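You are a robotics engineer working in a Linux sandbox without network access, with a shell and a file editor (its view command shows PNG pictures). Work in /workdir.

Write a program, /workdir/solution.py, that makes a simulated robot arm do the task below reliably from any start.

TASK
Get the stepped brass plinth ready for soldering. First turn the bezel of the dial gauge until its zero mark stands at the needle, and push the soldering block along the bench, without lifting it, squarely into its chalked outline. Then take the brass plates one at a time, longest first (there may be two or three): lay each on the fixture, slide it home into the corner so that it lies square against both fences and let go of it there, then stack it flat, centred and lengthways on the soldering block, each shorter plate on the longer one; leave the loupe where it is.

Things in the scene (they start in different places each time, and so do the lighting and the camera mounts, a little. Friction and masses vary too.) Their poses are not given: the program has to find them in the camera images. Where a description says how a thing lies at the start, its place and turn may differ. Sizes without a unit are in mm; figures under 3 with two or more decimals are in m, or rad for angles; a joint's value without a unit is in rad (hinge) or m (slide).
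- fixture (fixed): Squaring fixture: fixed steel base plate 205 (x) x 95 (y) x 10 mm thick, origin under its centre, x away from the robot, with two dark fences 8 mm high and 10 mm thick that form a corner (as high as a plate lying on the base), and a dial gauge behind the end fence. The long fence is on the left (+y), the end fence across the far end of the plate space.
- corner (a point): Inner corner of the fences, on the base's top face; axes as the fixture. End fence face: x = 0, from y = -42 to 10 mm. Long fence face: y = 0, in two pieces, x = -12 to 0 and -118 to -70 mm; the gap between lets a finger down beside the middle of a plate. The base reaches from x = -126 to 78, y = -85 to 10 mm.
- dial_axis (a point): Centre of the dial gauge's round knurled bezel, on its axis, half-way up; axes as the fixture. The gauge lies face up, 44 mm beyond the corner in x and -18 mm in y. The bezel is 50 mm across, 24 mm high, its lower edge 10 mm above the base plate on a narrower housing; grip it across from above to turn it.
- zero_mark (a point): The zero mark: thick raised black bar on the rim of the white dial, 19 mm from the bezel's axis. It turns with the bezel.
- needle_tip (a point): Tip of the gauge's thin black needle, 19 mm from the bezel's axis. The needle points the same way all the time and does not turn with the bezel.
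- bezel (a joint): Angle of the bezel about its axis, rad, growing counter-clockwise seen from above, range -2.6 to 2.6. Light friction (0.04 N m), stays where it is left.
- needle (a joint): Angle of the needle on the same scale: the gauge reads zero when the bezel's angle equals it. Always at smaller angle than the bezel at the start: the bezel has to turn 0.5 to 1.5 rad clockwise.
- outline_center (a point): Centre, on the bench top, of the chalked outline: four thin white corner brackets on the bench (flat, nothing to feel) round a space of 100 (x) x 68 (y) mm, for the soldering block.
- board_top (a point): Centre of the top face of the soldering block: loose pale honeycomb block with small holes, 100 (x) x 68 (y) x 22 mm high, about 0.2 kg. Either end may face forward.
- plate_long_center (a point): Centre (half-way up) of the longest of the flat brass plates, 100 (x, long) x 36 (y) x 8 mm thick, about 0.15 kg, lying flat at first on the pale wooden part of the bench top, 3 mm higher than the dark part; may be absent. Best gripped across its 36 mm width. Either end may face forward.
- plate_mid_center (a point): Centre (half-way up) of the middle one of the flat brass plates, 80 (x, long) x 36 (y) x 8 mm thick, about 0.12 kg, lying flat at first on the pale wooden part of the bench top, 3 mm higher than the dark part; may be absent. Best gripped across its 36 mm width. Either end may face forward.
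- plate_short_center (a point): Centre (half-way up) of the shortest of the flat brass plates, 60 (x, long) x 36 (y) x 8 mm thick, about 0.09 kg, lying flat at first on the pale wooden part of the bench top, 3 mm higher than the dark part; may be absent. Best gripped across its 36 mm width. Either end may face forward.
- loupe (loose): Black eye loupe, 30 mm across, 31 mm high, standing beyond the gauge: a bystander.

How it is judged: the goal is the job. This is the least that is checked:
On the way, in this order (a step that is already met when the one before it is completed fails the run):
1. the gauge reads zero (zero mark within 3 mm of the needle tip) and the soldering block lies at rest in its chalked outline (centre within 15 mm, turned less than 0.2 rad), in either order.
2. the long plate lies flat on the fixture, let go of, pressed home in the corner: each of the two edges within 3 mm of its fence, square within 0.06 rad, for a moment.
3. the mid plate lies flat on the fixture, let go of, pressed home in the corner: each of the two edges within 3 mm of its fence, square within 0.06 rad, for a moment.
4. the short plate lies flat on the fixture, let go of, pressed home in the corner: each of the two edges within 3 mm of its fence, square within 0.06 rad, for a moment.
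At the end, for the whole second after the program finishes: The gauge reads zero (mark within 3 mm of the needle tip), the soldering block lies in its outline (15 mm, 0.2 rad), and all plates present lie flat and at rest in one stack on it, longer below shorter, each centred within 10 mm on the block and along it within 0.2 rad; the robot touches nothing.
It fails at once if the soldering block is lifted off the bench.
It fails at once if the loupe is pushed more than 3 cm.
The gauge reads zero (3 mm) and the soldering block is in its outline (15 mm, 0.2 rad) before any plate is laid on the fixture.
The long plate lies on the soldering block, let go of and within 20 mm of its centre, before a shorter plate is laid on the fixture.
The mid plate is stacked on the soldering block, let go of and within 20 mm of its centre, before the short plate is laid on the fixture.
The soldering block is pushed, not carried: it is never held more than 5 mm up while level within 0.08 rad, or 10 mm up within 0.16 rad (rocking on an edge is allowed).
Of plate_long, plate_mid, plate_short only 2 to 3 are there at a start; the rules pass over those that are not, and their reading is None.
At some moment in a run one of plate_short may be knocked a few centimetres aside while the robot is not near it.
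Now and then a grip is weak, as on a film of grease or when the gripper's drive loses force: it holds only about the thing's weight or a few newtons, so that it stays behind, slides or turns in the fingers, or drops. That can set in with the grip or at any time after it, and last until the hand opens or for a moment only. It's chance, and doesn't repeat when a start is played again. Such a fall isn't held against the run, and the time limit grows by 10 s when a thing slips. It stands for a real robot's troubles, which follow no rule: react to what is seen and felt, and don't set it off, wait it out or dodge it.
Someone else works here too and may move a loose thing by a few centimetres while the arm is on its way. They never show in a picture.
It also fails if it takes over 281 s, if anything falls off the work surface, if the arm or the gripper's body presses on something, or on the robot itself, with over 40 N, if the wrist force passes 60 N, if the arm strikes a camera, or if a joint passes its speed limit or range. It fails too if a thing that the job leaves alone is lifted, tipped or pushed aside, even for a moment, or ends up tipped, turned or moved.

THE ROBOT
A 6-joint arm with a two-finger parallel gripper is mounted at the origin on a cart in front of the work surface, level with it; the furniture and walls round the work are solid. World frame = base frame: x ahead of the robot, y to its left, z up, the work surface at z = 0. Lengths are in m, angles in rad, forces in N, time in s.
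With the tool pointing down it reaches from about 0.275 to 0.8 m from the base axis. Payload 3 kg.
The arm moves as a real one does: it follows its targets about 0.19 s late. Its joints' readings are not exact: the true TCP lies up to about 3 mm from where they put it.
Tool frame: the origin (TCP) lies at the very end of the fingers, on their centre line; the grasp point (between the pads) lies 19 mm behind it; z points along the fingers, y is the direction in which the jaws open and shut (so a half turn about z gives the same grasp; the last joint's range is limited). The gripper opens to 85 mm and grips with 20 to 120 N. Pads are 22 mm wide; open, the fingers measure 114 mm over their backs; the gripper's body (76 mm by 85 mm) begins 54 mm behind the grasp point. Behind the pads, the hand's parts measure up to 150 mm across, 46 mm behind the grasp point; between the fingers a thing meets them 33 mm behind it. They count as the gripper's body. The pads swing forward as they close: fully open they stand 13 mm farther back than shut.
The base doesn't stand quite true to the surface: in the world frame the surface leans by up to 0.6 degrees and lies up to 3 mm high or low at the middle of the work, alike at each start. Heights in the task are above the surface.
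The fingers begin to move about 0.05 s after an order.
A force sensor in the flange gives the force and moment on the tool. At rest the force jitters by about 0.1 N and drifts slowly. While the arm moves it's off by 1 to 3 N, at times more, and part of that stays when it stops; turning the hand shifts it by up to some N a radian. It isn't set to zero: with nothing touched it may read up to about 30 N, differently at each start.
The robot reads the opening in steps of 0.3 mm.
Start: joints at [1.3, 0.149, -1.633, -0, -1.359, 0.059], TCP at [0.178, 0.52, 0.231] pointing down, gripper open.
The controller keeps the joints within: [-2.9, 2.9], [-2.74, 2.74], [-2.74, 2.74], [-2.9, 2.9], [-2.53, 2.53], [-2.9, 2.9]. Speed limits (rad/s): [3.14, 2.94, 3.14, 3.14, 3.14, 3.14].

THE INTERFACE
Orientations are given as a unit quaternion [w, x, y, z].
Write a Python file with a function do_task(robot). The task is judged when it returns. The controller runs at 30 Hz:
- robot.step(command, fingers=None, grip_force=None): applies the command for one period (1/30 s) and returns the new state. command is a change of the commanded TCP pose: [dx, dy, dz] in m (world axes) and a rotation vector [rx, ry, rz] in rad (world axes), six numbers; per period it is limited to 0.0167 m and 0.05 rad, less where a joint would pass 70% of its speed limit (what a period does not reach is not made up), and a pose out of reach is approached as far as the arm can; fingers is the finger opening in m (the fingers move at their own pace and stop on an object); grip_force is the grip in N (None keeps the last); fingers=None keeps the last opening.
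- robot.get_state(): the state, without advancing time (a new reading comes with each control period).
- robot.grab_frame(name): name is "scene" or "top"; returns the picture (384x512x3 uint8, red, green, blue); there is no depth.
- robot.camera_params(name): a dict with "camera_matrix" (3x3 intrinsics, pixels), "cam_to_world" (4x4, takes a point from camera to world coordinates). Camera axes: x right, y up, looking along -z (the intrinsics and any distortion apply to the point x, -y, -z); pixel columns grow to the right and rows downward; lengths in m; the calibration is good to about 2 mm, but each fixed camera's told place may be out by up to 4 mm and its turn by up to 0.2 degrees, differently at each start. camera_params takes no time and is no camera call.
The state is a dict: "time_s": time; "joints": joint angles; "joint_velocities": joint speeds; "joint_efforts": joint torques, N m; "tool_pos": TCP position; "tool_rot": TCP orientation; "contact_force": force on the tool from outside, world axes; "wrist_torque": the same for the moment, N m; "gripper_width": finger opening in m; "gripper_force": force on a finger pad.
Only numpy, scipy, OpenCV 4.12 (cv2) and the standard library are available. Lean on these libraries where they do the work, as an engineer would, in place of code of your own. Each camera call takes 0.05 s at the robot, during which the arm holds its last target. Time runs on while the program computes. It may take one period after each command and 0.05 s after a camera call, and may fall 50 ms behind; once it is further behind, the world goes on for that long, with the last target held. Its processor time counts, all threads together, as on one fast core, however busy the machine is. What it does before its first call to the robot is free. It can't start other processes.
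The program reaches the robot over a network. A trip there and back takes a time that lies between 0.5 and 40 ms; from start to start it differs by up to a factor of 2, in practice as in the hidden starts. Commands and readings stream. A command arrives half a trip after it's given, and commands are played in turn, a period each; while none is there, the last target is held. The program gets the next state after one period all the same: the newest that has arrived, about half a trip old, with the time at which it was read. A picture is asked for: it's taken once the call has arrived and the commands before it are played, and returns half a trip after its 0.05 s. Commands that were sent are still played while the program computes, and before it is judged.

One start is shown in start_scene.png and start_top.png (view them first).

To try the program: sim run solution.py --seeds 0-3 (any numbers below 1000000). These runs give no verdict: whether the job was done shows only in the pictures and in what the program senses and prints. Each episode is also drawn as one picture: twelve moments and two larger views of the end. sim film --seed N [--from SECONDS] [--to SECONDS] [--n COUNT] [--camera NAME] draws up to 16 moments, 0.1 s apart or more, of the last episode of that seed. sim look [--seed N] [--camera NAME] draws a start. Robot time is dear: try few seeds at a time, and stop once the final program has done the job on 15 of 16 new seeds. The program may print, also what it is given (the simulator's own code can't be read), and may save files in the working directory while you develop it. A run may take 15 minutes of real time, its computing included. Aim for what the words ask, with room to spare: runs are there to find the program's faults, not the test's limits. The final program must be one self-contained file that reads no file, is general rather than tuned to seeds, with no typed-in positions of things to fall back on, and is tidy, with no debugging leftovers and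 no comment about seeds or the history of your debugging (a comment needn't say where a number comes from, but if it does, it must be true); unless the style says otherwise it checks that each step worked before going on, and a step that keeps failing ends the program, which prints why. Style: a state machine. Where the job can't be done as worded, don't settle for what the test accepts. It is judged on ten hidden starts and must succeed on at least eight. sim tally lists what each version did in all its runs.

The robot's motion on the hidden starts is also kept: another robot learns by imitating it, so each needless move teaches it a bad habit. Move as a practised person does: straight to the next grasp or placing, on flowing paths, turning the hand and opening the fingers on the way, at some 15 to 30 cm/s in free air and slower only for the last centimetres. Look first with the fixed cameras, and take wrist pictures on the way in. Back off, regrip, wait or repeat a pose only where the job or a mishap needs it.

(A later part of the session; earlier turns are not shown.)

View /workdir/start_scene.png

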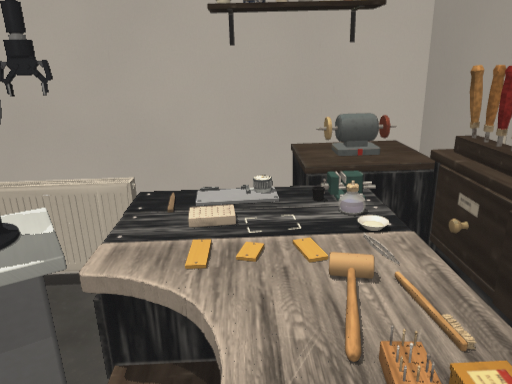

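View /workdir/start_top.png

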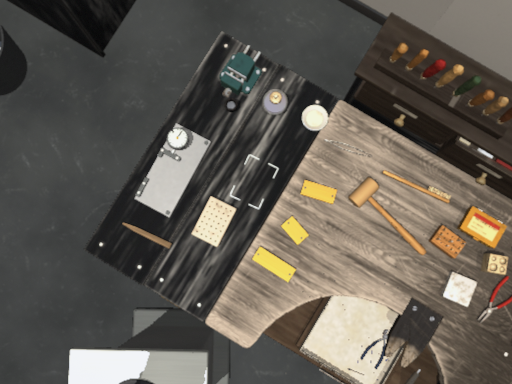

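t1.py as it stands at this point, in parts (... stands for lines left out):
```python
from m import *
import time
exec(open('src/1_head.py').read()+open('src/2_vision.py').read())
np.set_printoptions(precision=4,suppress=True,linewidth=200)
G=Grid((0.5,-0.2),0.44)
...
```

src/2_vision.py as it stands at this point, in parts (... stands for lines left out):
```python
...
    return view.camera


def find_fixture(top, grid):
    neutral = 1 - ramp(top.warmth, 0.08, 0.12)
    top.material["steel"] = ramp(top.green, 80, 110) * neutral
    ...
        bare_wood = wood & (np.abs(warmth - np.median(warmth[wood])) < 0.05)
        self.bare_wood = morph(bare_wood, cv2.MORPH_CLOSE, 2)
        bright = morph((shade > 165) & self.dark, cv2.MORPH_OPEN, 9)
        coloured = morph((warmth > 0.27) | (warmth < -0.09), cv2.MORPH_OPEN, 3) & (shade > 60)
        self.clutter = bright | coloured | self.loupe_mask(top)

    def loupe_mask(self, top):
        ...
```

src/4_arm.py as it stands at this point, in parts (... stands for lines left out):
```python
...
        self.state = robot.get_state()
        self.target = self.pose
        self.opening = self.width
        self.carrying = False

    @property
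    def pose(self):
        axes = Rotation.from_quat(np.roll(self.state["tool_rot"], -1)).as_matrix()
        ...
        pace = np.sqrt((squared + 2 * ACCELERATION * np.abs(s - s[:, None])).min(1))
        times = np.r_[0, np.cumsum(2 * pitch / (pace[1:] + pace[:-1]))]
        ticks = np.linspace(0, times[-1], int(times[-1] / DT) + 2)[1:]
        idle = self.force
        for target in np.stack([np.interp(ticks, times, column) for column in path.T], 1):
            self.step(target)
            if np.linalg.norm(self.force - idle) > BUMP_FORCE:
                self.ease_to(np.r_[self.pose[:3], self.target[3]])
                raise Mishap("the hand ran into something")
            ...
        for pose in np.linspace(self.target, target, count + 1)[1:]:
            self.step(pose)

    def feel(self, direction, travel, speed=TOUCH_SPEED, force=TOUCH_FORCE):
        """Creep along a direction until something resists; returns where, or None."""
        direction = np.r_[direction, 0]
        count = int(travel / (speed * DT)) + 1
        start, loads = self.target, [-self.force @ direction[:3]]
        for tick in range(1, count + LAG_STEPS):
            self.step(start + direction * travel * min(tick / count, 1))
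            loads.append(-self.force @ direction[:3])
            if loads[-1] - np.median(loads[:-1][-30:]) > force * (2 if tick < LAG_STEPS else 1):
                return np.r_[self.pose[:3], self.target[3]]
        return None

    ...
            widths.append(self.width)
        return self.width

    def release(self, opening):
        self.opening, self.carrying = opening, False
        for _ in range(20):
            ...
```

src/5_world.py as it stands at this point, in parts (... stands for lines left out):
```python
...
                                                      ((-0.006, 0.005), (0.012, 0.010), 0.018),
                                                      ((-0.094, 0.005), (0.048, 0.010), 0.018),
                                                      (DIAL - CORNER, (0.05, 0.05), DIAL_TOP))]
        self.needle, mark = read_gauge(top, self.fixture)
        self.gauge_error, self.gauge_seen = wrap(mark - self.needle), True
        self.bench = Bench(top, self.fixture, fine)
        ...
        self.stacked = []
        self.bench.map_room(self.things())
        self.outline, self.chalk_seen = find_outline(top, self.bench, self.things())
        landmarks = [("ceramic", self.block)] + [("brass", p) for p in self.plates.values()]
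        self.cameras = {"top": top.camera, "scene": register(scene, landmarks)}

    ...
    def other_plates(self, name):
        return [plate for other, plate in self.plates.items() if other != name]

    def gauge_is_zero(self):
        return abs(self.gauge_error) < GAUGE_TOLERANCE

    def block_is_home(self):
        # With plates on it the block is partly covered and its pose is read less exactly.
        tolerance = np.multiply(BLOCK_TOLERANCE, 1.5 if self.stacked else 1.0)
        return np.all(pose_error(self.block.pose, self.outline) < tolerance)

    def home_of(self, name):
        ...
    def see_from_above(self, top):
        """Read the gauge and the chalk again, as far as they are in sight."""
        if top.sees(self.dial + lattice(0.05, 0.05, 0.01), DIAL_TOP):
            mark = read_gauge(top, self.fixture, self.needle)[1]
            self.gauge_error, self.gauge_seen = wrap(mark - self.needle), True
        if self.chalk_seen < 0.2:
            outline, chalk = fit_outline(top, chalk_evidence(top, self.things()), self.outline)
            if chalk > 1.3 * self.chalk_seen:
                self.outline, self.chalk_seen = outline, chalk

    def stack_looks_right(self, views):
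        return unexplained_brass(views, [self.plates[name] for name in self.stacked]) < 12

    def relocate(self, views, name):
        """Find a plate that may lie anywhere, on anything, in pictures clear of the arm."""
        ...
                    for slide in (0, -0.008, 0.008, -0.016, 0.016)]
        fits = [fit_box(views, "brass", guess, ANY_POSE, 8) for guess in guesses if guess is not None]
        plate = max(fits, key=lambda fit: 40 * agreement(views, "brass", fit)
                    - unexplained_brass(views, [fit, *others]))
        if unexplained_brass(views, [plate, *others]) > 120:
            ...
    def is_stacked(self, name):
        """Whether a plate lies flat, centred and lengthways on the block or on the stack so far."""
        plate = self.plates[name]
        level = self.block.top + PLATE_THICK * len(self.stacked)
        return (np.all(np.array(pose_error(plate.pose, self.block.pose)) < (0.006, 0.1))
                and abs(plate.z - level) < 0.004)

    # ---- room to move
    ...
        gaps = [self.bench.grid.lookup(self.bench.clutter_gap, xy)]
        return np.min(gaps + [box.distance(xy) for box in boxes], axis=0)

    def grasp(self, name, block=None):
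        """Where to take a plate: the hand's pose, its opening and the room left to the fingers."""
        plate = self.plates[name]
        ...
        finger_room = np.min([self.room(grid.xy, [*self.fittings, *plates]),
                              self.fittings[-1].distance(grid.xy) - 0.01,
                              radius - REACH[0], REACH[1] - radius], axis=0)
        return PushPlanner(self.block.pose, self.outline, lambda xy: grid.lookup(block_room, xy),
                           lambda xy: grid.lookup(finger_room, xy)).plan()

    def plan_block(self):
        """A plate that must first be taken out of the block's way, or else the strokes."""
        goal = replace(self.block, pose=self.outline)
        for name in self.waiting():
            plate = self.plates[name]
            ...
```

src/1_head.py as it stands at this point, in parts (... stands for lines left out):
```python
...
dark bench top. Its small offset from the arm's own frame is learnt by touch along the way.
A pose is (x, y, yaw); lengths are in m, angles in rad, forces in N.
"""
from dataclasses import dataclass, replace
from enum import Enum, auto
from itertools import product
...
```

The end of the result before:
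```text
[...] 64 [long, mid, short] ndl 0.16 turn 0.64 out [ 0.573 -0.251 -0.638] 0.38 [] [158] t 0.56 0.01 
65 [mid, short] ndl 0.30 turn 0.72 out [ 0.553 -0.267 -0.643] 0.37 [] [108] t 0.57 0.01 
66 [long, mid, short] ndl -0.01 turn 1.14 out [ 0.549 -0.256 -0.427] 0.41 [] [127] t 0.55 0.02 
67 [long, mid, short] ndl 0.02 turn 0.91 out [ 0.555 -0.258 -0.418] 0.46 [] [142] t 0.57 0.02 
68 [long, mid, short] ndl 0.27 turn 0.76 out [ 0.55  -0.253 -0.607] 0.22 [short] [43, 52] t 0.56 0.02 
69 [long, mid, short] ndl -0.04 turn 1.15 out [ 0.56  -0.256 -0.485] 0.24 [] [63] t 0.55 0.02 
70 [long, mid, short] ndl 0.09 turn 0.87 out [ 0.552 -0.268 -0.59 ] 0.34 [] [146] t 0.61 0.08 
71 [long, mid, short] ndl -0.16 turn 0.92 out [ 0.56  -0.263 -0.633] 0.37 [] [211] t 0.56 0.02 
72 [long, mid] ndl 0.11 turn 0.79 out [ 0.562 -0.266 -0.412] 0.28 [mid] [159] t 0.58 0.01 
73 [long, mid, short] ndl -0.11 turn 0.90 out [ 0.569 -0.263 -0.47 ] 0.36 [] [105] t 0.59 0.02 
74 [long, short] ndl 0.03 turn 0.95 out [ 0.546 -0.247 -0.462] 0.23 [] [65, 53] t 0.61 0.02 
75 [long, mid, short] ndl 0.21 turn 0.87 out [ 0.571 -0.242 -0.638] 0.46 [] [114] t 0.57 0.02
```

View /workdir/v2.png

View /workdir/v3.png

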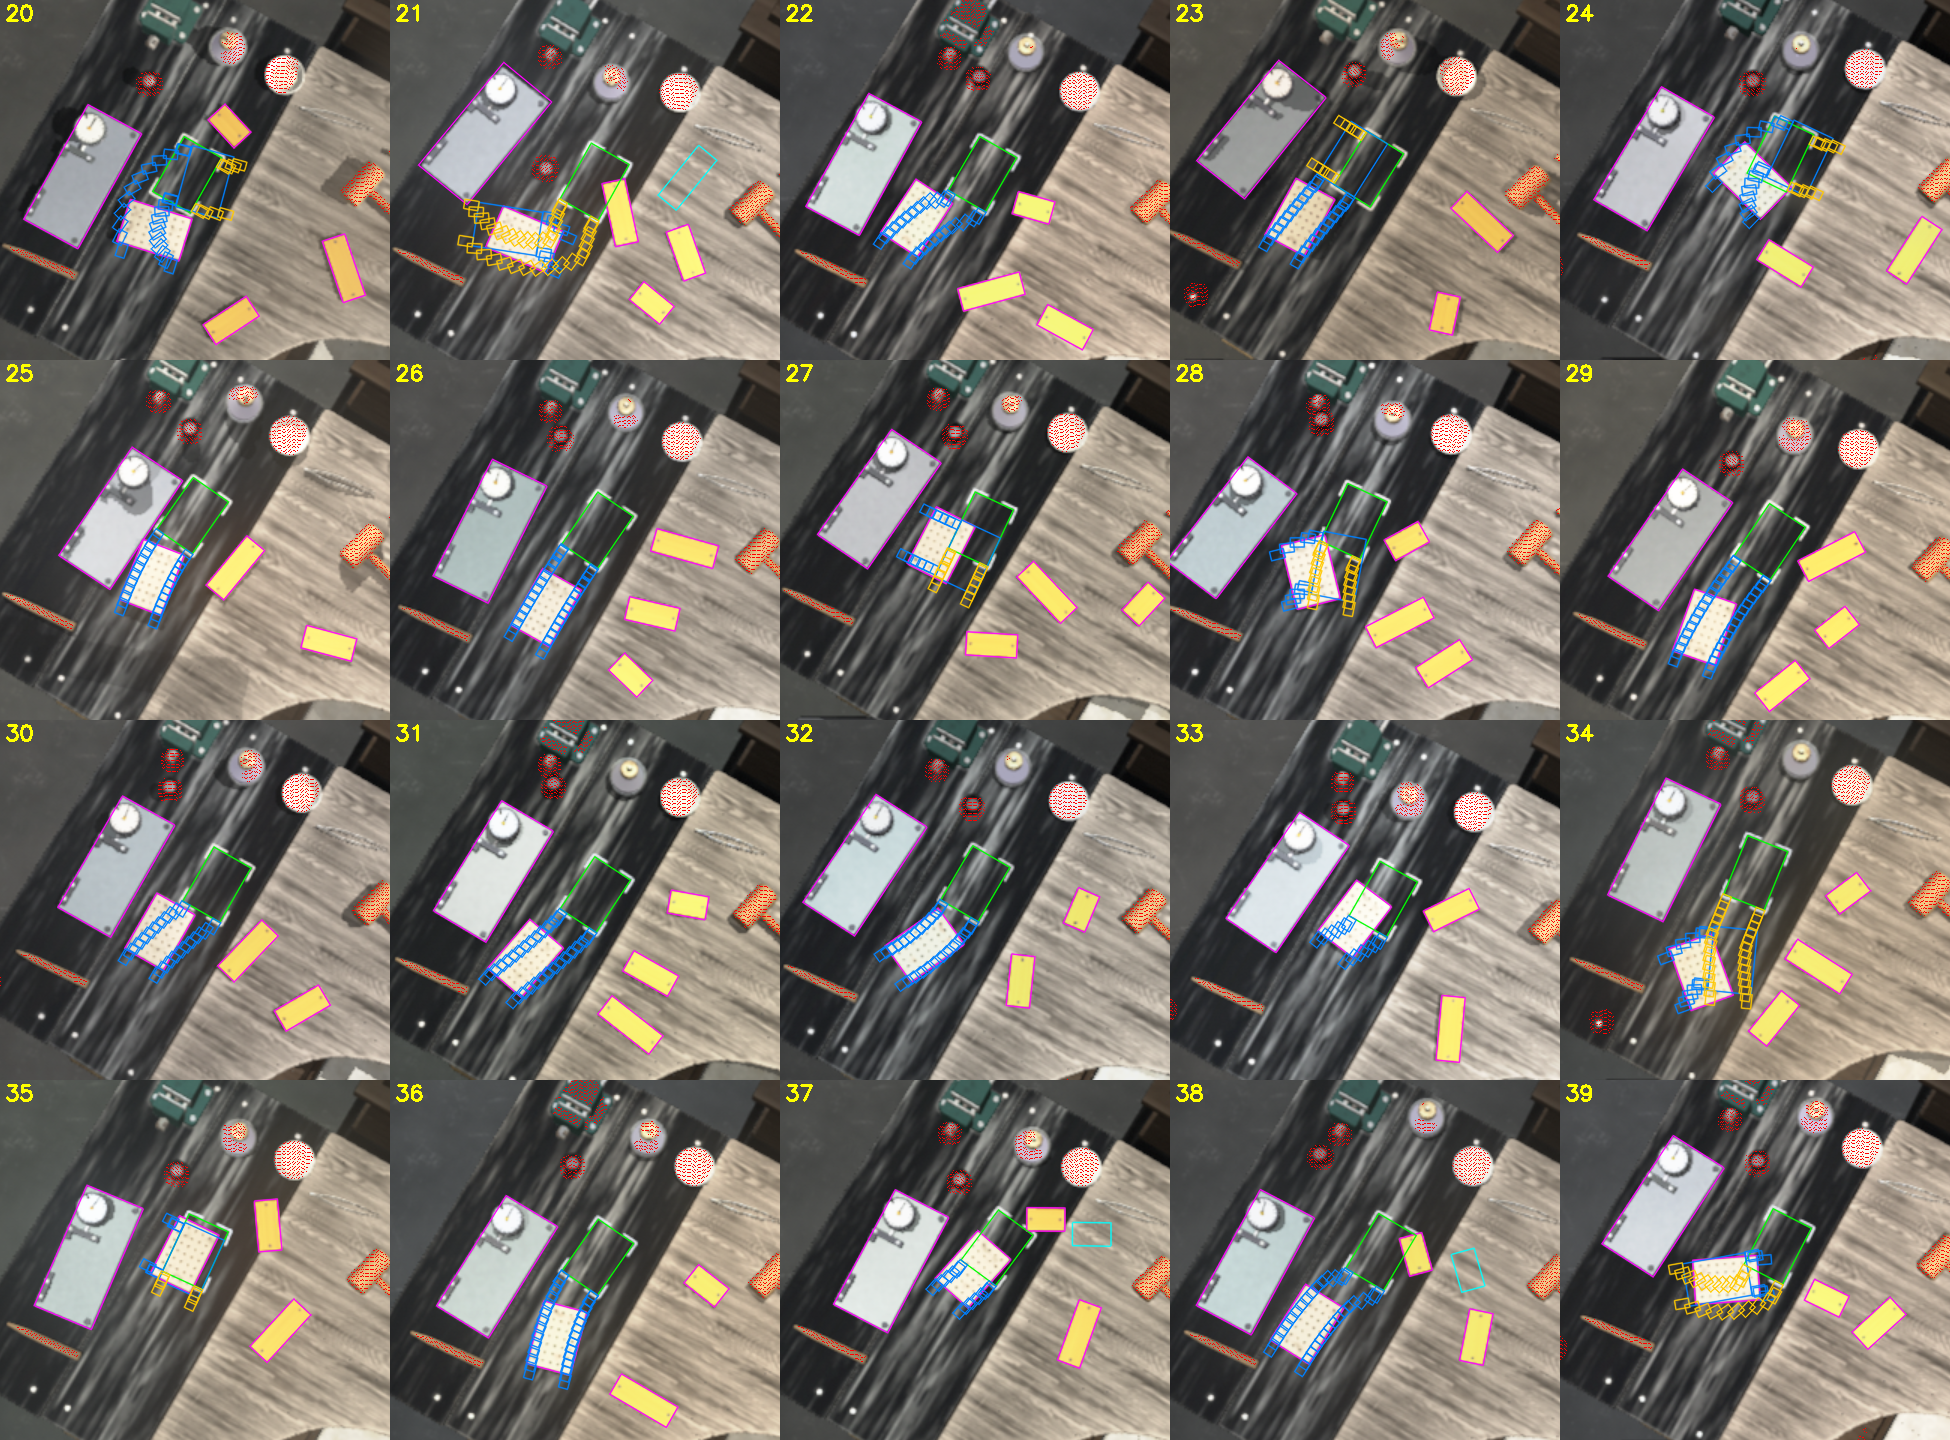

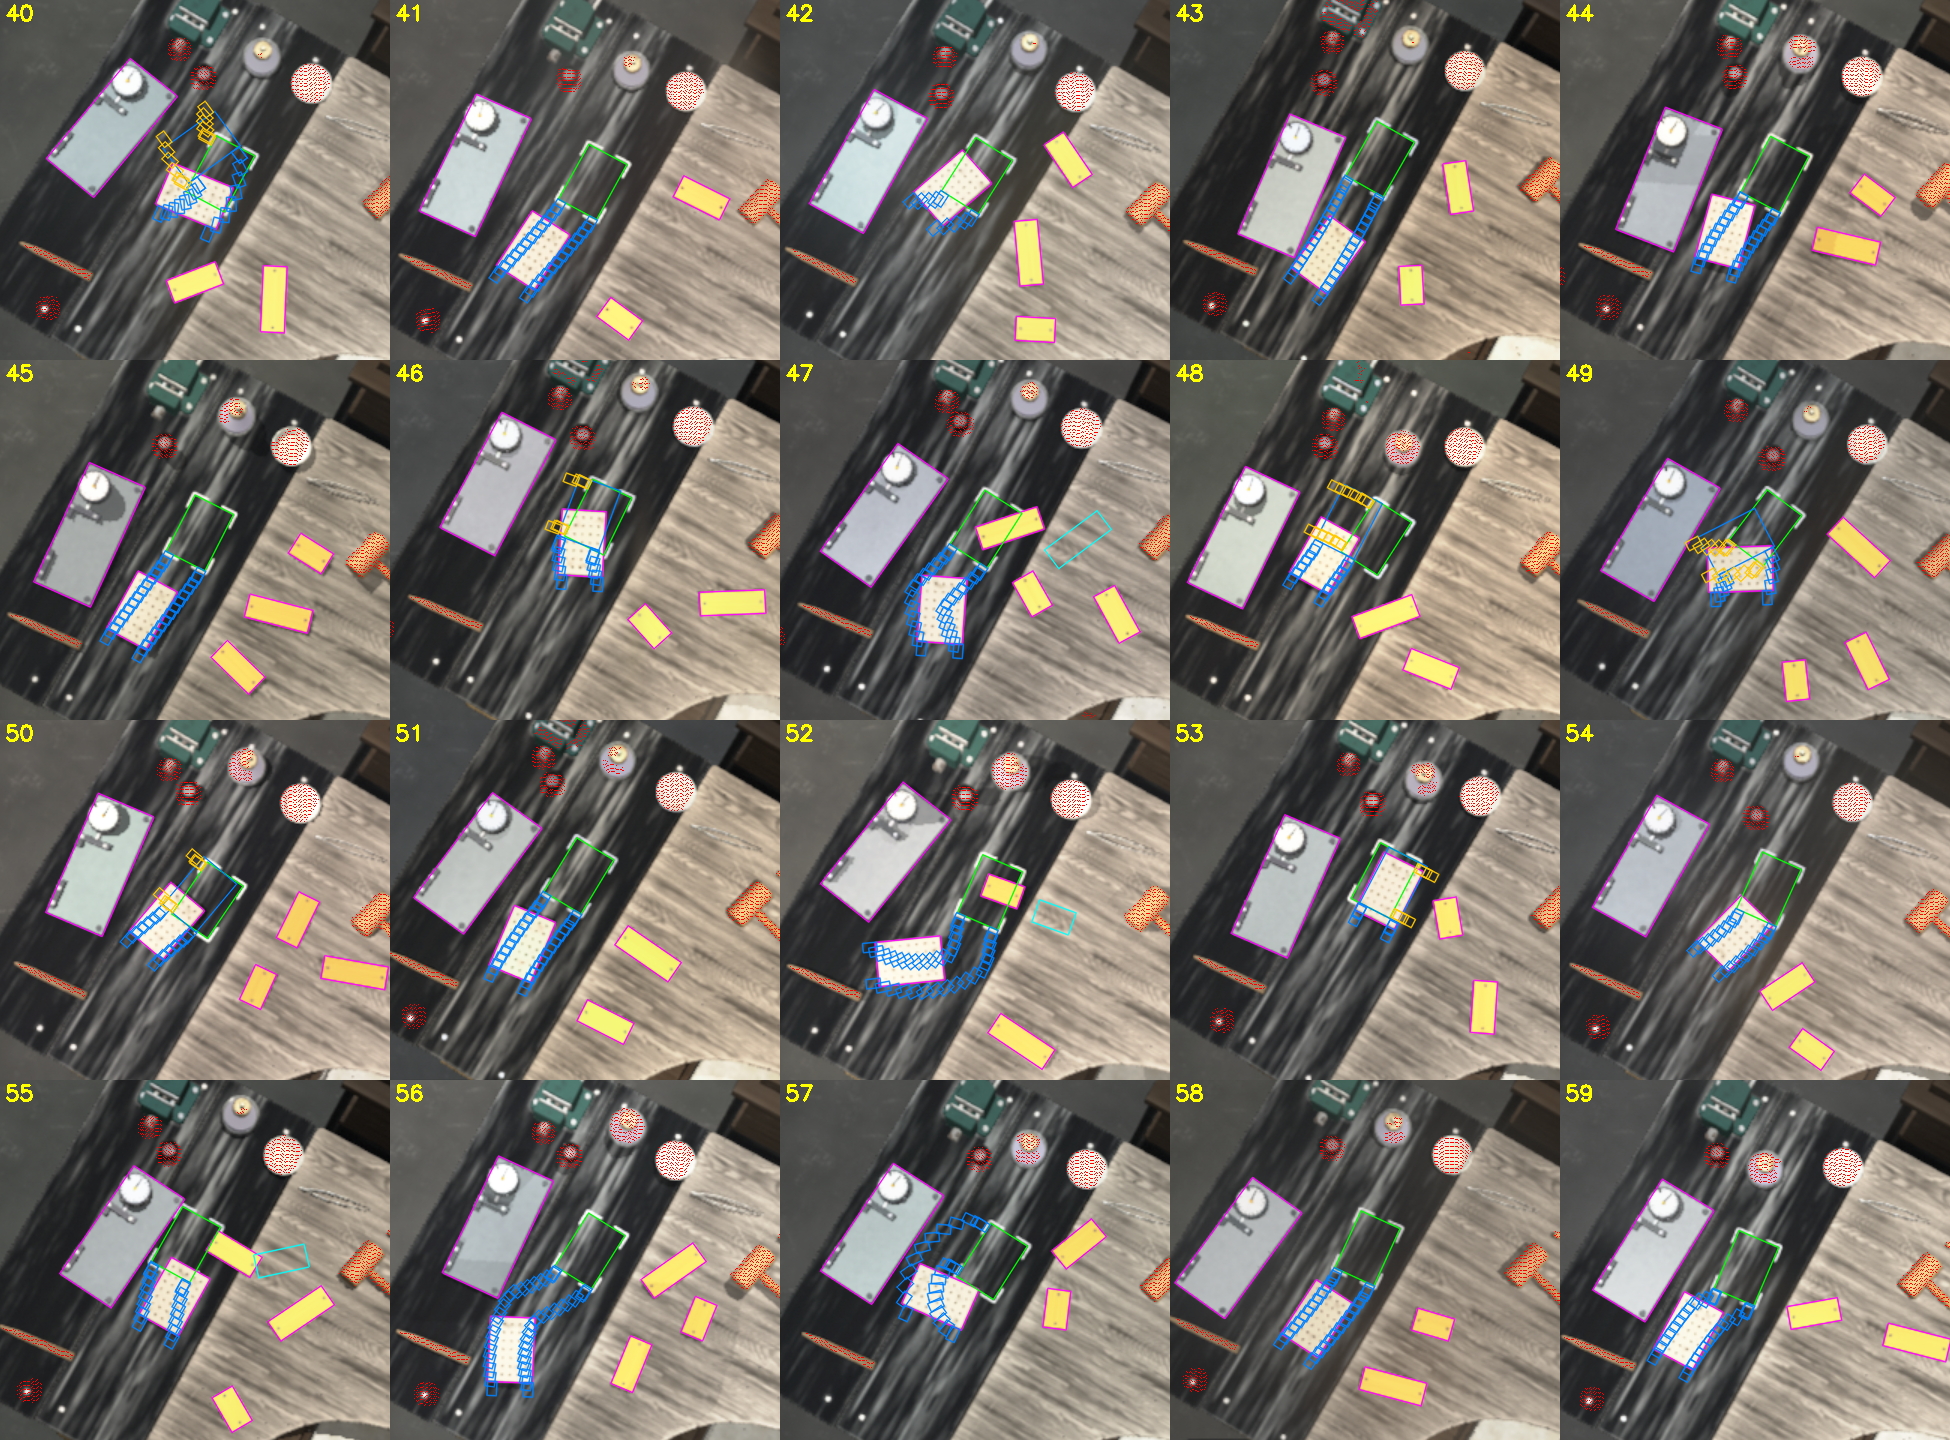

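```bash
cd /workdir; python3 - <<'E'
s=open('src/2_vision.py').read()
s=s.replace("""        coloured = morph((warmth > 0.27) | (warmth < -0.09), cv2.MORPH_OPEN, 3) & (shade > 60)
""","""        bluish = top.at(top.yellow, grid.xy, STEP_HEIGHT) < -0.06
        coloured = morph(((warmth > 0.25) | bluish) & (shade > 70), cv2.MORPH_OPEN, 3)
""")
s=s.replace('''def find_fixture(''','''def sight_hand(scene, tool_pos):
    """The direction across the scene camera's view, and how far along it the hand is seen from
    where the arm reports it (None unless its dark body stands out against a plain background)."""
    across = turned(tool_pos[:2] - scene.camera.place[:2], np.pi / 2)
    across /= np.linalg.norm(across)
    offsets = np.linspace(-0.07, 0.07, 141)
    centres = []
    for height in np.linspace(0.105, 0.165, 16):
        row = scene.at(scene.green, tool_pos[:2] + offsets[:, None] * across, tool_pos[2] + height)
        body = offsets[row < 0.75 * min(row[0], row[-1])]
        if abs(row[0] - row[-1]) < 15 and len(body) > 40:
            centres.append((body[0] + body[-1]) / 2)
    return across, np.median(centres) if len(centres) >= 5 else None


def find_fixture(''')
open('src/2_vision.py','w').write(s)
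s=open('src/4_arm.py').read()
s=s.replace('''    def release(''','''    def grip_fixed(self, width):
        """Close slowly on a fixed thing, centring on it if one finger meets it first."""
        jaws = np.r_[heading(self.target[3] + np.pi / 2), 0, 0]
        idle = self.force
        while self.opening > width - 0.001:
            self.opening -= 0.001
            self.wait(1)
            load = (self.force - idle) @ jaws[:3]
            if abs(load) > 3.0:
                self.opening = self.width
                self.ease_to(self.target + jaws * np.sign(load) * max(self.width - width, 0) / 2)
                self.wait(LAG_STEPS // 2)
                break
        return self.grip()

    def twist(self, angle, idle):
        """Turn the hand about its axis, giving way to side loads on top of the idle force."""
        count = int(1.5 * abs(angle) / (TURN_SPEED * DT)) + 8
        for turn in np.diff(-np.cos(np.linspace(0, np.pi, count + 1))) * angle / 2:
            load = (self.force - idle)[:2]
            give = 1.5e-4 * DT * (load - np.clip(load, -3, 3))
            self.step(self.target + [*give, 0, turn])
        self.wait(LAG_STEPS)

    def release(''')
open('src/4_arm.py','w').write(s)
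s=open('src/5_world.py').read()
s=s.replace('''    def grasp(''','''    def floor(self, xy, margin):
        """Height of the highest surface within a margin of the points."""
        tops = [box.top for box in (self.fixture, self.block) if box.distance(xy).min() < margin]
        return max(tops + [STEP_HEIGHT * (self.bench.past_step(xy).max() > -margin)])

    def block_goal(self):
        """The outline, or a hair's breadth off it where the fixture stands on the chalk."""
        shifts = Grid((0, 0), 0.005, 0.001).xy.reshape(-1, 2)
        goals = self.outline + extend(shifts[np.argsort(np.linalg.norm(shifts, axis=1))], 0)
        free = self.room(to_world(goals[:, None], BLOCK_RIM), [self.fixture]).min(1) > 0.0015
        if not free.any():
            raise Failure("something that cannot be moved stands in the block's outline")
        return goals[free.argmax()]

    def grasp(''')
s=s.replace("PushPlanner(self.block.pose, self.outline,","PushPlanner(self.block.pose, self.goal,").replace("goal = replace(self.block, pose=self.outline)","goal = replace(self.block, pose=self.goal)").replace("pose_error(self.block.pose, self.outline)","pose_error(self.block.pose, self.goal)")
s=s.replace("        landmarks = [","        self.goal = self.block_goal()\n        landmarks = [").replace("""self.chalk_seen = outline, chalk
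""","""self.chalk_seen = outline, chalk
                self.goal = self.block_goal()
""")
open('src/5_world.py','w').write(s)
E
cat > src/6_job.py <<'E'
# ---------------------------------------------------------------- the state machine

TRAVEL_HEIGHT = 0.068       # of the fingertips: above the gauge and the finished stack
PUSH_HEIGHT = 0.0155        # above the fixture's base, below the block's top
BEZEL_GRIP_HEIGHT = 0.027
TIP_CLEARANCE = 0.001       # of the closed fingertips above what a plate lies on
LAY_OFFSET = np.array([-0.006, -0.005])     # from home, where a plate is laid on the fixture
LET_GO_OPENING = 0.048


class State(Enum):
    SURVEY = auto()
    CHOOSE = auto()
    TURN_BEZEL = auto()
    PUSH_BLOCK = auto()
    PICK_PLATE = auto()
    PARK_PLATE = auto()
    SQUARE_PLATE = auto()
    STACK_PLATE = auto()
    INSPECT = auto()
    RECOVER = auto()
    DONE = auto()


MAX_VISITS = {State.TURN_BEZEL: 4, State.PUSH_BLOCK: 10, State.PICK_PLATE: 6, State.INSPECT: 4,
              State.RECOVER: 5}


class Job:
    """Each state is the method of the same name; it returns the next state or raises Mishap."""

    def __init__(self, robot):
        self.robot, self.arm, self.world = robot, Arm(robot), None
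        self.offset = Estimate([0.0035, 0.0035])        # from the bench frame to the arm's
        self.surface = Estimate([0.002, 0.006, 0.006])  # height and lean of the bench
        self.plate = None       # name of the plate being dealt with
        self.parking = False    # whether that plate is only being taken out of the block's way
        self.stroke = None
        self.held_at = 0.0      # from the held plate's centre to the hand, along the plate
        self.hang = 0.0         # from the TCP down to the held plate's lowest point
        self.hang_error = 0.0

    def run(self):
        state, visits = State.SURVEY, Counter()
        while state is not State.DONE:
            visits[state, self.plate] += 1
            if visits[state, self.plate] > MAX_VISITS.get(state, np.inf):
                raise Failure(f"{state.name} keeps failing")
            try:
                state = getattr(self, state.name.lower())()
            except Mishap as mishap:
                print(f"{state.name}: {mishap}")
                state = State.RECOVER

    # ---- states

    def survey(self):
        names = ("top", "scene")
        self.world = World({n: self.robot.grab_frame(n) for n in names},
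                           {n: Camera.from_params(self.robot.camera_params(n)) for n in names})
        return State.CHOOSE

    def choose(self):
        world = self.world
        self.plate, self.parking = None, False
        if not world.gauge_is_zero():
            return State.TURN_BEZEL
        if not world.block_is_home():
            self.plate, strokes = world.plan_block()
            if strokes:
                self.stroke = strokes[0]
                return State.PUSH_BLOCK
            self.parking = True
            return State.PICK_PLATE
        if world.waiting():
            self.plate = world.waiting()[0]
            return State.PICK_PLATE
        return State.INSPECT

    def turn_bezel(self):
        world, arm = self.world, self.arm
        pose = extend(world.dial, world.corner[2] + world.gauge_error / 2)
        self.travel(pose, DIAL_TOP + 0.014, BEZEL_WIDTH + 0.02, DIAL_TOP + 0.05, straight=0.02)
        before = arm.pose
        across, seen_off = sight_hand(*self.look("scene"), (before + arm.pose) / 2)
        if seen_off is not None and abs(seen_off) < 0.012:
            self.offset.update(across, -seen_off, 0.0008)
        arm.follow([self.hand(pose, BEZEL_GRIP_HEIGHT, BEZEL_WIDTH)], 0.08)
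        arm.opening -= 0.004
        arm.wait(LAG_STEPS // 2)
        idle = arm.force
        if abs(arm.grip_fixed(BEZEL_WIDTH) - BEZEL_WIDTH) > 0.004:
            raise Mishap("the fingers did not close on the bezel")
        jaws = heading(pose[2] + np.pi / 2)
        self.offset.update(jaws, (arm.pose[:2] - world.dial) @ jaws, 0.0006)
        arm.twist(-world.gauge_error, idle)
        arm.release(BEZEL_WIDTH + 0.014)
        # The hand hides the dial; it is read as soon as the hand has moved off.
        world.gauge_error, world.gauge_seen = 0.0, False
        return State.CHOOSE

    def push_block(self):
        world, arm, stroke = self.world, self.arm, self.stroke
        opening = FACE_OPENING[stroke.face]
        track = np.vstack([pusher_pose(stroke.poses[0], stroke.face, RUN_UP),
                           pusher_pose(stroke.poses, stroke.face),
                           pusher_pose(stroke.poses[-1], stroke.face, 0.005)])
        track[:, 2] += self.half_turns(track)
        self.travel(track[0], world.stack_top() + 0.02, opening)
        self.review()
        if not world.gauge_is_zero() or not world.stroke_still_fits(stroke):
            return State.CHOOSE
        path = self.hand(track, PUSH_HEIGHT, opening)
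        arm.follow(path[:1], 0.1)
        arm.follow(path[1:-1], PUSH_SPEED)
        arm.follow(path[-1:] + [0, 0, 0.005, 0], 0.04)
        world.move_block(stroke.poses[-1])
        if not world.see_block(self.look("top", "scene")):
            raise Mishap("the block is not where it was pushed")
        return State.CHOOSE

    def pick_plate(self):
        world, arm, name = self.world, self.arm, self.plate
        pose, opening, _ = world.grasp(name)
        self.travel(pose, world.plates[name].top + 0.036, opening)
        if name not in self.review():
            raise Mishap(f"the {name} plate is not where it was")
        if not self.parking:
            if not world.gauge_seen:
                raise Mishap("the gauge has not been in sight since it was turned")
            if not (world.gauge_is_zero() and world.block_is_home()):
                return State.CHOOSE
        plate = world.plates[name]
        pose, arm.opening, room = world.grasp(name)
        if room < -0.001:
            raise Failure(f"there is no room for the fingers beside the {name} plate")
        self.reach_down(pose, plate)
        self.take_hold(plate)
        return State.PARK_PLATE if self.parking else State.SQUARE_PLATE

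    def park_plate(self):
        place = self.world.parking_place(self.plate)
        self.set_down(place)
        self.let_go(place)
        if not self.world.see_plate(self.look("scene"), self.plate):
            raise Mishap(f"the {self.plate} plate is not where it was put aside")
        return State.CHOOSE

    def square_plate(self):
        world, arm, name = self.world, self.arm, self.plate
        home = world.home_of(name)
        ahead, left = heading(home.pose[2]), heading(home.pose[2] + np.pi / 2)
        self.set_down(replace(home, pose=extend(to_world(home.pose, LAY_OFFSET), home.pose[2])))
        side_gap = self.slide_to_fence(home, left, 0.5 * ahead)
        end_gap = self.slide_to_fence(home, ahead)
        self.let_go(home)
        views = self.look("top", "scene")
        world.see_all(views, name)
        seen = fit_box(views, "brass", home)
        seen_gaps = np.abs(to_local(home.pose, seen.pose[:2]))
        # The side view judges the end gap well; the side gap is better known by feel.
        if (side_gap is None or abs(side_gap) > 0.0025 or seen_gaps[1] > 0.006
                or seen_gaps[0] > (0.0018 if end_gap is None else 0.003)
                or agreement(views, "brass", seen) < 0.4):
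            raise Mishap(f"the {name} plate is not home in the corner")
        self.offset.update(left, self.offset.mean @ left - side_gap, 0.0006)
        arm.wait(6)
        drop = arm.target[2] - self.hand(home.pose, home.z + TIP_CLEARANCE, PLATE_WIDTH)[2]
        if drop > 0.0015:
            self.reach_down(extend(arm.target[:2] - self.offset.mean, arm.target[3]), home)
        self.take_hold(home)
        arm.ease_to(arm.target + [*(-0.001 * (ahead + left)), 0.001, 0])
        return State.STACK_PLATE

    def stack_plate(self):
        world, name = self.world, self.plate
        level = world.stack_top()
        self.travel(self.holding_pose(world.block.pose), level + 0.022, PLATE_WIDTH)
        world.see_block(self.look("scene"))
        place = Box(world.plates[name].size, world.block.pose, level)
        off_level = self.set_down(place)
        self.let_go(place)
        world.stacked.append(name)
        if abs(off_level) > 0.003 or not world.stack_looks_right(self.look("scene")):
            raise Mishap(f"the {name} plate does not seem to lie right on the stack")
        return State.CHOOSE

    def inspect(self):
        world, arm = self.world, self.arm
        arm.follow([np.r_[arm.target[:2], max(arm.target[2], 0.12), arm.target[3]]])
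        self.review()
        return State.DONE if world.gauge_is_zero() and world.block_is_home() else State.CHOOSE

    def recover(self):
        """Put down what is held, stand clear of the cameras and find everything afresh."""
        world, arm = self.world, self.arm
        if arm.carrying and arm.width > PLATE_WIDTH - 0.005:
            contact = arm.feel([0, 0, -1], arm.target[2], 2 * TOUCH_SPEED)
            arm.ease_to(arm.target if contact is None else contact)
        arm.release(max(arm.width + 0.01, arm.opening))
        lookout = world.corner + extend(turned([-0.16, 0.04], world.corner[2]), 0)
        lookout[:2] *= max(1, (REACH[0] + 0.02) / np.linalg.norm(lookout[:2]))
        self.travel(lookout, 0.1, PICK_OPENINGS[0], 0.1)
        arm.wait(LAG_STEPS)
        world.resurvey(self.look("top", "scene"), self.plate)
        return State.CHOOSE

    # ---- looking

    def look(self, *names):
        views = []
        for name in names:
            before, picture = self.arm.state, self.robot.grab_frame(name)
            self.arm.state = self.robot.get_state()
            views.append(View(picture, self.world.cameras[name],
                              self.arm.hulls([before, self.arm.state])))
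            self.world.bench.mark_ceramic(views[-1])
        return views

    def review(self):
        """A last look before the hand goes down; returns the names of the loose plates seen."""
        views = self.look("scene") if self.world.gauge_seen else self.look("top", "scene")
        seen = self.world.see_all(views)
        if not self.world.stack_looks_right(views):
            raise Mishap("the stack does not look right")
        return seen

    # ---- moving

    def surface_row(self, xy):
        return np.insert(xy - self.world.goal[:2], 0, 1, axis=-1)

    def hand(self, pose, height, opening):
        """Arm pose that puts the fingertips at a pose and height of the bench frame."""
        z = height + self.surface_row(pose[..., :2]) @ self.surface.mean - tip_setback(opening)
        return extend(extend(pose[..., :2] + self.offset.mean, z), pose[..., 2])

    def half_turns(self, track):
        """The half turns that bring a track's yaw nearest the hand's, within the wrist's range."""
        turns = np.arange(-4, 5) * np.pi
        wrist = track[:, 2] + turns[:, None] - np.arctan2(track[:, 1], track[:, 0])
        effort = (np.abs(track[0, 2] + turns - self.arm.target[3])
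                  + np.abs(track[-1, 2] + turns - self.world.corner[2]))
        return turns[np.argmin(effort + 100 * np.maximum(np.abs(wrist).max(1) - 2.6, 0))]

    def travel(self, pose, height, opening, over=TRAVEL_HEIGHT, straight=0.0):
        if not self.arm.carrying:
            self.arm.next_opening = opening
        self.swoop(self.hand(pose, height, opening), over, straight)

    def swoop(self, end, over=TRAVEL_HEIGHT, straight=0.014, end_speed=0.0):
        """Go to an arm pose: over everything if it is some way off, else directly."""
        start = self.arm.target
        if np.linalg.norm((end - start)[[0, 1, 3]] * [1, 1, 0.05]) < 0.012:
            over = 0.0
        self.arm.follow(arch(start, end, over, straight), end_speed=end_speed)

    def touch_down(self, expected, above, below):
        """Come down quickly to just above an arm pose, then feel for contact."""
        self.swoop(expected + [0, 0, above, 0], end_speed=TOUCH_SPEED)
        return self.arm.feel([0, 0, -1], above + below)

    def reach_down(self, pose, plate):
        """Lower the open fingers beside a plate until they can close just above its support."""
        arm, row = self.arm, self.surface_row(pose[:2])
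        tips = to_world(pose, finger_points(arm.opening))
        high, low = (min(self.world.floor(tips, margin), plate.top) for margin in (0.003, -0.01))
        doubt = 2 * self.surface.spread(row) + 0.0008
        if plate.z > high + 0.004:      # perched on something narrow: there is no floor to feel
            contact = self.touch_down(self.hand(pose, plate.z + 0.002, PLATE_WIDTH), 0.008, 0)
            if contact is not None:
                arm.ease_to(contact)
                raise Mishap("the fingers could not get down beside the plate")
            return
        expected = self.hand(pose, high, arm.opening)
        contact = self.touch_down(expected, doubt, high - low + doubt + 0.003)
        if contact is None:
            raise Mishap("the fingers did not find the bench")
        swing = tip_setback(arm.opening) - tip_setback(PLATE_WIDTH)
        arm.ease_to(np.r_[expected[:2], contact[2] + swing + TIP_CLEARANCE, expected[3]])
        self.surface.update(row, row @ self.surface.mean + contact[2] - expected[2] + (high - low) / 2,
                            0.0004 + (high - low) / 2)
        arm.wait(LAG_STEPS - 3)

    def take_hold(self, plate):
        arm = self.arm
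        if abs(arm.grip() - PLATE_WIDTH) > 0.003:
            raise Mishap(f"the fingers did not close on the {self.plate} plate")
        arm.carrying = True
        row = self.surface_row(plate.pose[:2])
        self.held_at = (arm.pose[:2] - self.offset.mean - plate.pose[:2]) @ heading(arm.target[3])
        self.hang = arm.pose[2] - row @ self.surface.mean - plate.corners()[:, 2].min()
        past = self.world.bench.past_step(plate.corners()[:, :2])
        askew = any(plate.slope) or past.max() > -0.004 and past.mean() < 0.006
        self.hang_error = 0.0015 if askew else 0.0004

    def holding_pose(self, pose):
        """The hand's pose that brings the held plate to a pose."""
        yaw = self.world.corner[2] + wrap(pose[2] - self.world.corner[2], np.pi)
        return extend(pose[:2] + self.held_at * heading(yaw), yaw)

    def set_down(self, place):
        """Lower the held plate onto a place; returns how much higher than expected it landed."""
        row = self.surface_row(place.pose[:2])
        expected = self.hand(self.holding_pose(place.pose), place.z + self.hang, 0.0)
        doubt = 2 * np.hypot(self.surface.spread(row), self.hang_error) + 0.0008
        contact = self.touch_down(expected, doubt, doubt + 0.004)
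        if contact is None:
            raise Mishap(f"the {self.plate} plate found nothing to lie on")
        self.arm.ease_to(np.r_[expected[:2], contact[2] + 0.0002, expected[3]])
        self.arm.wait(LAG_STEPS - 3)
        off_level = contact[2] - expected[2]
        if abs(off_level) < 1.5 * doubt:
            self.surface.update(row, row @ self.surface.mean + off_level, self.hang_error)
        return off_level

    def slide_to_fence(self, home, towards, drift=0.0):
        """Slide the held plate until it meets a fence; returns how far short of home, or None."""
        arm = self.arm
        goal = self.holding_pose(home.pose)[:2] + self.offset.mean
        way = (goal - arm.target[:2]) @ towards
        contact = arm.feel(np.r_[towards, 0], way + 0.005, drift=np.r_[drift * np.ones(2), 0])
        if contact is None:
            return None
        arm.ease_to(arm.target + np.r_[towards * ((contact - arm.target)[:2] @ towards), 0, 0])
        arm.wait(LAG_STEPS - 3)
        return (goal - contact[:2]) @ towards

    def let_go(self, place):
        self.arm.release(LET_GO_OPENING)
        self.world.plates[self.plate] = place


def do_task(robot):
    try:
        Job(robot).run()
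    except Failure as failure:
        print(f"Stopped: {failure}.")
    else:
        print("The plinth is ready for soldering.")
E
python3 - <<'E'
import re
def sub(f,a,b):
    s=open(f).read(); assert a in s,a; open(f,'w').write(s.replace(a,b))
sub('src/1_head.py','from dataclasses','from collections import Counter\nfrom dataclasses')
sub('src/4_arm.py','''speed=TOUCH_SPEED, force=TOUCH_FORCE):
        """Creep along a direction until something resists; returns where, or None."""
        direction = np.r_[direction, 0]
        count = int(travel / (speed * DT)) + 1
        start, loads = self.target, [-self.force @ direction[:3]]
        for tick in range(1, count + LAG_STEPS):
            self.step(start + direction * travel * min(tick / count, 1))
            loads.append(-self.force @ direction[:3])
            if loads[-1] - np.median(loads[:-1][-30:]) > force * (2 if tick < LAG_STEPS else 1):
''','''speed=TOUCH_SPEED, drift=0.0):
        """Creep along a direction until something resists; returns where, or None."""
        way = np.r_[np.add(direction, drift), 0] * travel
        count = int(abs(travel) / (speed * DT)) + 1
        start, loads = self.target, [-self.force @ direction]
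        for tick in range(1, count + LAG_STEPS):
            self.step(start + way * min(tick / count, 1))
            loads.append(-self.force @ direction)
            # At first the arm is still braking from its last move, which disturbs the sensor.
            if loads[-1] - np.median(loads[-30:]) > TOUCH_FORCE * (2 if tick < LAG_STEPS else 1):
''')
sub('src/4_arm.py','''        self.carrying = False

''','''        self.next_opening = None    # taken up on the way, once the fingers are in the clear
        self.carrying = False

''')
sub('src/4_arm.py','''        idle = self.force
        for target in np.stack([np.interp(ticks, times, column) for column in path.T], 1):
            self.step(target)
''','''        targets = np.stack([np.interp(ticks, times, column) for column in path.T], 1)
        idle = self.force
        for tick, target in enumerate(targets, 1):
            if self.next_opening and tick == min(2 * LAG_STEPS, len(targets)):
                self.opening, self.next_opening = self.next_opening, None
            self.step(target)
''')
sub('src/5_world.py','''    def gauge_is_zero''','''    def stack_top(self):
        return self.block.top + PLATE_THICK * len(self.stacked)

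    def gauge_is_zero''')
sub('src/5_world.py','''        level = self.block.top + PLATE_THICK * len(self.stacked)
''','')
sub('src/5_world.py','abs(plate.z - level)','abs(plate.z - self.stack_top())')
sub('src/5_world.py','''    def stack_looks_right(self, views):
        return unexplained_brass(views, [self.plates[name] for name in self.stacked]) < 12
''','''    def see_all(self, views, but=None):
        """Follow whatever has moved; returns the names of the loose plates that were seen."""
        self.see_block(views)
        if views[0].camera is self.cameras["top"]:
            self.see_from_above(views[0])
        return [name for name in self.waiting() if name != but and self.see_plate(views, name)]

    def stack_looks_right(self, views):
        stack = [self.plates[name] for name in self.stacked]
        return not stack or unexplained_brass(views, stack) < 12

    def resurvey(self, views, suspect):
        """Find everything again after a mishap, the suspect plate first."""
        if not self.see_block(views):
            self.move_block(find_block(views[0], self.bench, self.coarse).pose)
        self.see_from_above(views[0])
        lost = [name for name in self.waiting() if name == suspect or not self.see_plate(views, name)]
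        for name in sorted(lost, key=lambda name: name != suspect):
            self.relocate(views, name)
        if not lost and not self.stack_looks_right(views):
            name = self.stacked.pop()
            self.relocate(views, name)
            if self.is_stacked(name):
                self.stacked.append(name)
''')
sub('src/5_world.py','''    def plan_block(''','''    def stroke_still_fits(self, stroke):
        """Whether the block is where a stroke starts and no plate has come into its way."""
        poses = stroke.poses[::5, None]
        swept = np.hstack([to_world(poses, BLOCK_RIM), to_world(
            pusher_pose(poses, stroke.face), finger_points(FACE_OPENING[stroke.face]))])
        return (np.all(np.array(pose_error(self.block.pose, stroke.poses[0])) < (0.004, 0.08))
                and all(self.plates[name].distance(swept).min() > 0 for name in self.waiting()))

    def plan_block(''')
E
cat > devtail.py <<'E'


import pickle as _pk, time as _tm, traceback as _tb
np.set_printoptions(precision=4,suppress=True,linewidth=200)
class _Rec:
    def __init__(s,r): s.r=r; s.L=[]; s.P=[]; s.job=None
    def step(s,c,f=None,g=None):
        st=s.r.step(c,f,g); s.L.append(np.r_[st['time_s'],s.job.arm.target+[*c[:3],c[5]],st['tool_pos'],2*np.arctan2(st['tool_rot'][2],st['tool_rot'][1]),st['contact_force'],f,st['gripper_width'],st['gripper_force'],st['wrist_torque']]); return st
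    def grab_frame(s,n):
        a=s.r.get_state(); p=s.r.grab_frame(n); s.P.append((n,p,a,s.r.get_state())); return p
    def __getattr__(s,n): return getattr(s.r,n)
def do_task(robot):
    R=_Rec(robot); J=R.job=Job(R); N=[]
    def log(*a): N.append(f"{J.arm.state['time_s']:.2f} "+' '.join(map(str,a)))
    def spy(o,n,f):
        g=o[n] if isinstance(o,dict) else getattr(o,n)
        def w(*a,**k):
            t=_tm.process_time(); r=g(*a,**k); log(' ',n,f(r,*a),f'[{_tm.process_time()-t:.3f}]'); return r
        o.__setitem__(n,w) if isinstance(o,dict) else setattr(o,n,w)
    mm=lambda x:None if x is None else np.round(np.array(x)*1000,1)
    for s in State:
        if s is not State.DONE: spy(Job,s.name.lower(),lambda r,j:f'=> {r.name} {j.plate} off {mm(j.offset.mean)} surf {mm(j.surface.mean)}')
    spy(Job,'set_down',lambda r,*a:mm(r)); spy(Job,'slide_to_fence',lambda r,*a:mm(r))
    spy(Job,'take_hold',lambda r,j,p:(mm([j.arm.width,j.held_at,j.hang]),round(j.arm.state['gripper_force'],1)))
    spy(globals(),'sight_hand',lambda r,*a:mm(r[1])); spy(globals(),'read_gauge',lambda r,*a:round(wrap(r[1]-r[0]),3))
    spy(World,'see_block',lambda r,w,v:(r,mm(to_local(w.outline,w.block.pose[:2])),mm(wrap(w.block.pose[2]-w.outline[2],np.pi)).item()))
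    spy(World,'see_plate',lambda r,w,v,n:(n,r,mm(w.plates[n].pose)))
    spy(World,'relocate',lambda r,w,v,n:(n,w.plates[n]))
    spy(World,'plan_block',lambda r,w:(r[0],r[1] and [(int(s.face),len(s.poses)) for s in r[1]]))
    spy(globals(),'unexplained_brass',lambda r,*a:r)
    spy(globals(),'agreement',lambda r,v,m,b:(m,round(float(r),2),mm(to_local(J.world.home_of(J.plate).pose,b.pose[:2])) if J.plate and m=='brass' and b.z==.01 else ''))
    try: J.run(); print('DONE')
    except Failure as e: print('STOPPED',e)
    except Exception: print(_tb.format_exc())
    finally:
        tag=int(R.P[0][1].sum())%100000; print('TAG',tag)
        open(f'data/r{tag}.txt','w').write('\n'.join(N)+'\n')
        w=J.world; B=lambda b:(b.size,b.pose,b.z,b.slope)
        _pk.dump(dict(L=np.array(R.L),P=R.P,cams={n:robot.camera_params(n) for n in('top','scene')},plates=w and {n:B(p) for n,p in w.plates.items()},block=w and B(w.block)),open(f'data/r{tag}.pkl','wb'))
E
cat > go.sh <<'E'
#!/bin/bash
cd /workdir; cat src/*.py > solution.py; cat solution.py devtail.py > dev.py
sim run dev.py --seeds $1 | tee last.txt
awk '/^seed [0-9]+:/{s=$2;sub(":","",s)} /TAG/{print s,$2}' last.txt | while read s t; do mv data/r$t.txt data/s$s.txt; mv data/r$t.pkl data/s$s.pkl; done
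E
chmod +x go.sh; ./go.sh 7; cat data/s7.txt
```

```text
seed 7: stopped at 15.17 s: the force at the wrist passed 60 N (15.17 s, 0.7 s of it while the program computed)
  peaks (forces smoothed over 0.04 s; joint_speed as a share of its limit): {'wrist_N': 61.61, 'joint_speed': 0.37}; upsets: ['plate_short knocked at 13.7 s']
  printed:
    TAG 82253
seed 7 drawn, picture: /workdir/pics/film_20_7.png
1 run
0.00   agreement ('steel', 0.91, '') [0.000]
0.00   read_gauge 1.2 [0.004]
0.00   agreement ('ceramic', 1.0, '') [0.000]
0.00   agreement ('brass', 1.0, '') [0.000]
0.00   agreement ('brass', 1.0, '') [0.000]
0.00   agreement ('brass', 1.0, '') [0.000]
0.00   survey => CHOOSE None off [0. 0.] surf [0. 0. 0.] [0.585]
0.00   choose => TURN_BEZEL None off [0. 0.] surf [0. 0. 0.] [0.000]
4.18   sight_hand -0.5 [0.000]
7.48   turn_bezel => CHOOSE None off [-0.2  0.5] surf [0. 0. 0.] [0.166]
7.48   plan_block (None, [(0, 130)]) [0.016]
7.48   choose => PUSH_BLOCK None off [-0.2  0.5] surf [0. 0. 0.] [0.016]
9.18   agreement ('ceramic', 1.0, '') [0.000]
9.18   see_block (True, array([-127.8,   -7.2]), -21.4) [0.003]
9.18   read_gauge -0.009 [0.000]
9.18   agreement ('brass', 1.0, '') [0.004]
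9.18   see_plate ('long', True, array([ 344.1, -305.7, 1253.4])) [0.004]
9.18   agreement ('brass', 0.99, '') [0.000]
9.18   see_plate ('mid', True, array([ 438.3, -345.9,  810.3])) [0.000]
9.18   agreement ('brass', 0.96, '') [0.000]
9.18   see_plate ('short', True, array([ 529.7, -424.9, 1061. ])) [0.004]
12.03   agreement ('ceramic', 0.98, '') [0.000]
12.03   see_block (True, array([-1. , -0.7]), 27.6) [0.004]
12.03   push_block => CHOOSE None off [-0.2  0.5] surf [0. 0. 0.] [0.131]
12.03   choose => PICK_PLATE long off [-0.2  0.5] surf [0. 0. 0.] [0.000]
13.58   agreement ('ceramic', 0.95, '') [0.000]
13.58   see_block (True, array([-1.6, -1.2]), 31.1) [0.004]
13.58   agreement ('brass', 0.93, '') [0.000]
13.58   see_plate ('long', True, array([ 344.1, -305.7, 1253.4])) [0.000]
13.58   agreement ('brass', 0.98, '') [0.004]
13.58   see_plate ('mid', True, array([ 438.3, -345.9,  810.3])) [0.004]
13.58   agreement ('brass', 0.92, '') [0.000]
13.58   see_plate ('short', True, array([ 529.7, -424.9, 1061. ])) [0.000]
mv: cannot stat 'data/r82253.pkl': No such file or directory
```

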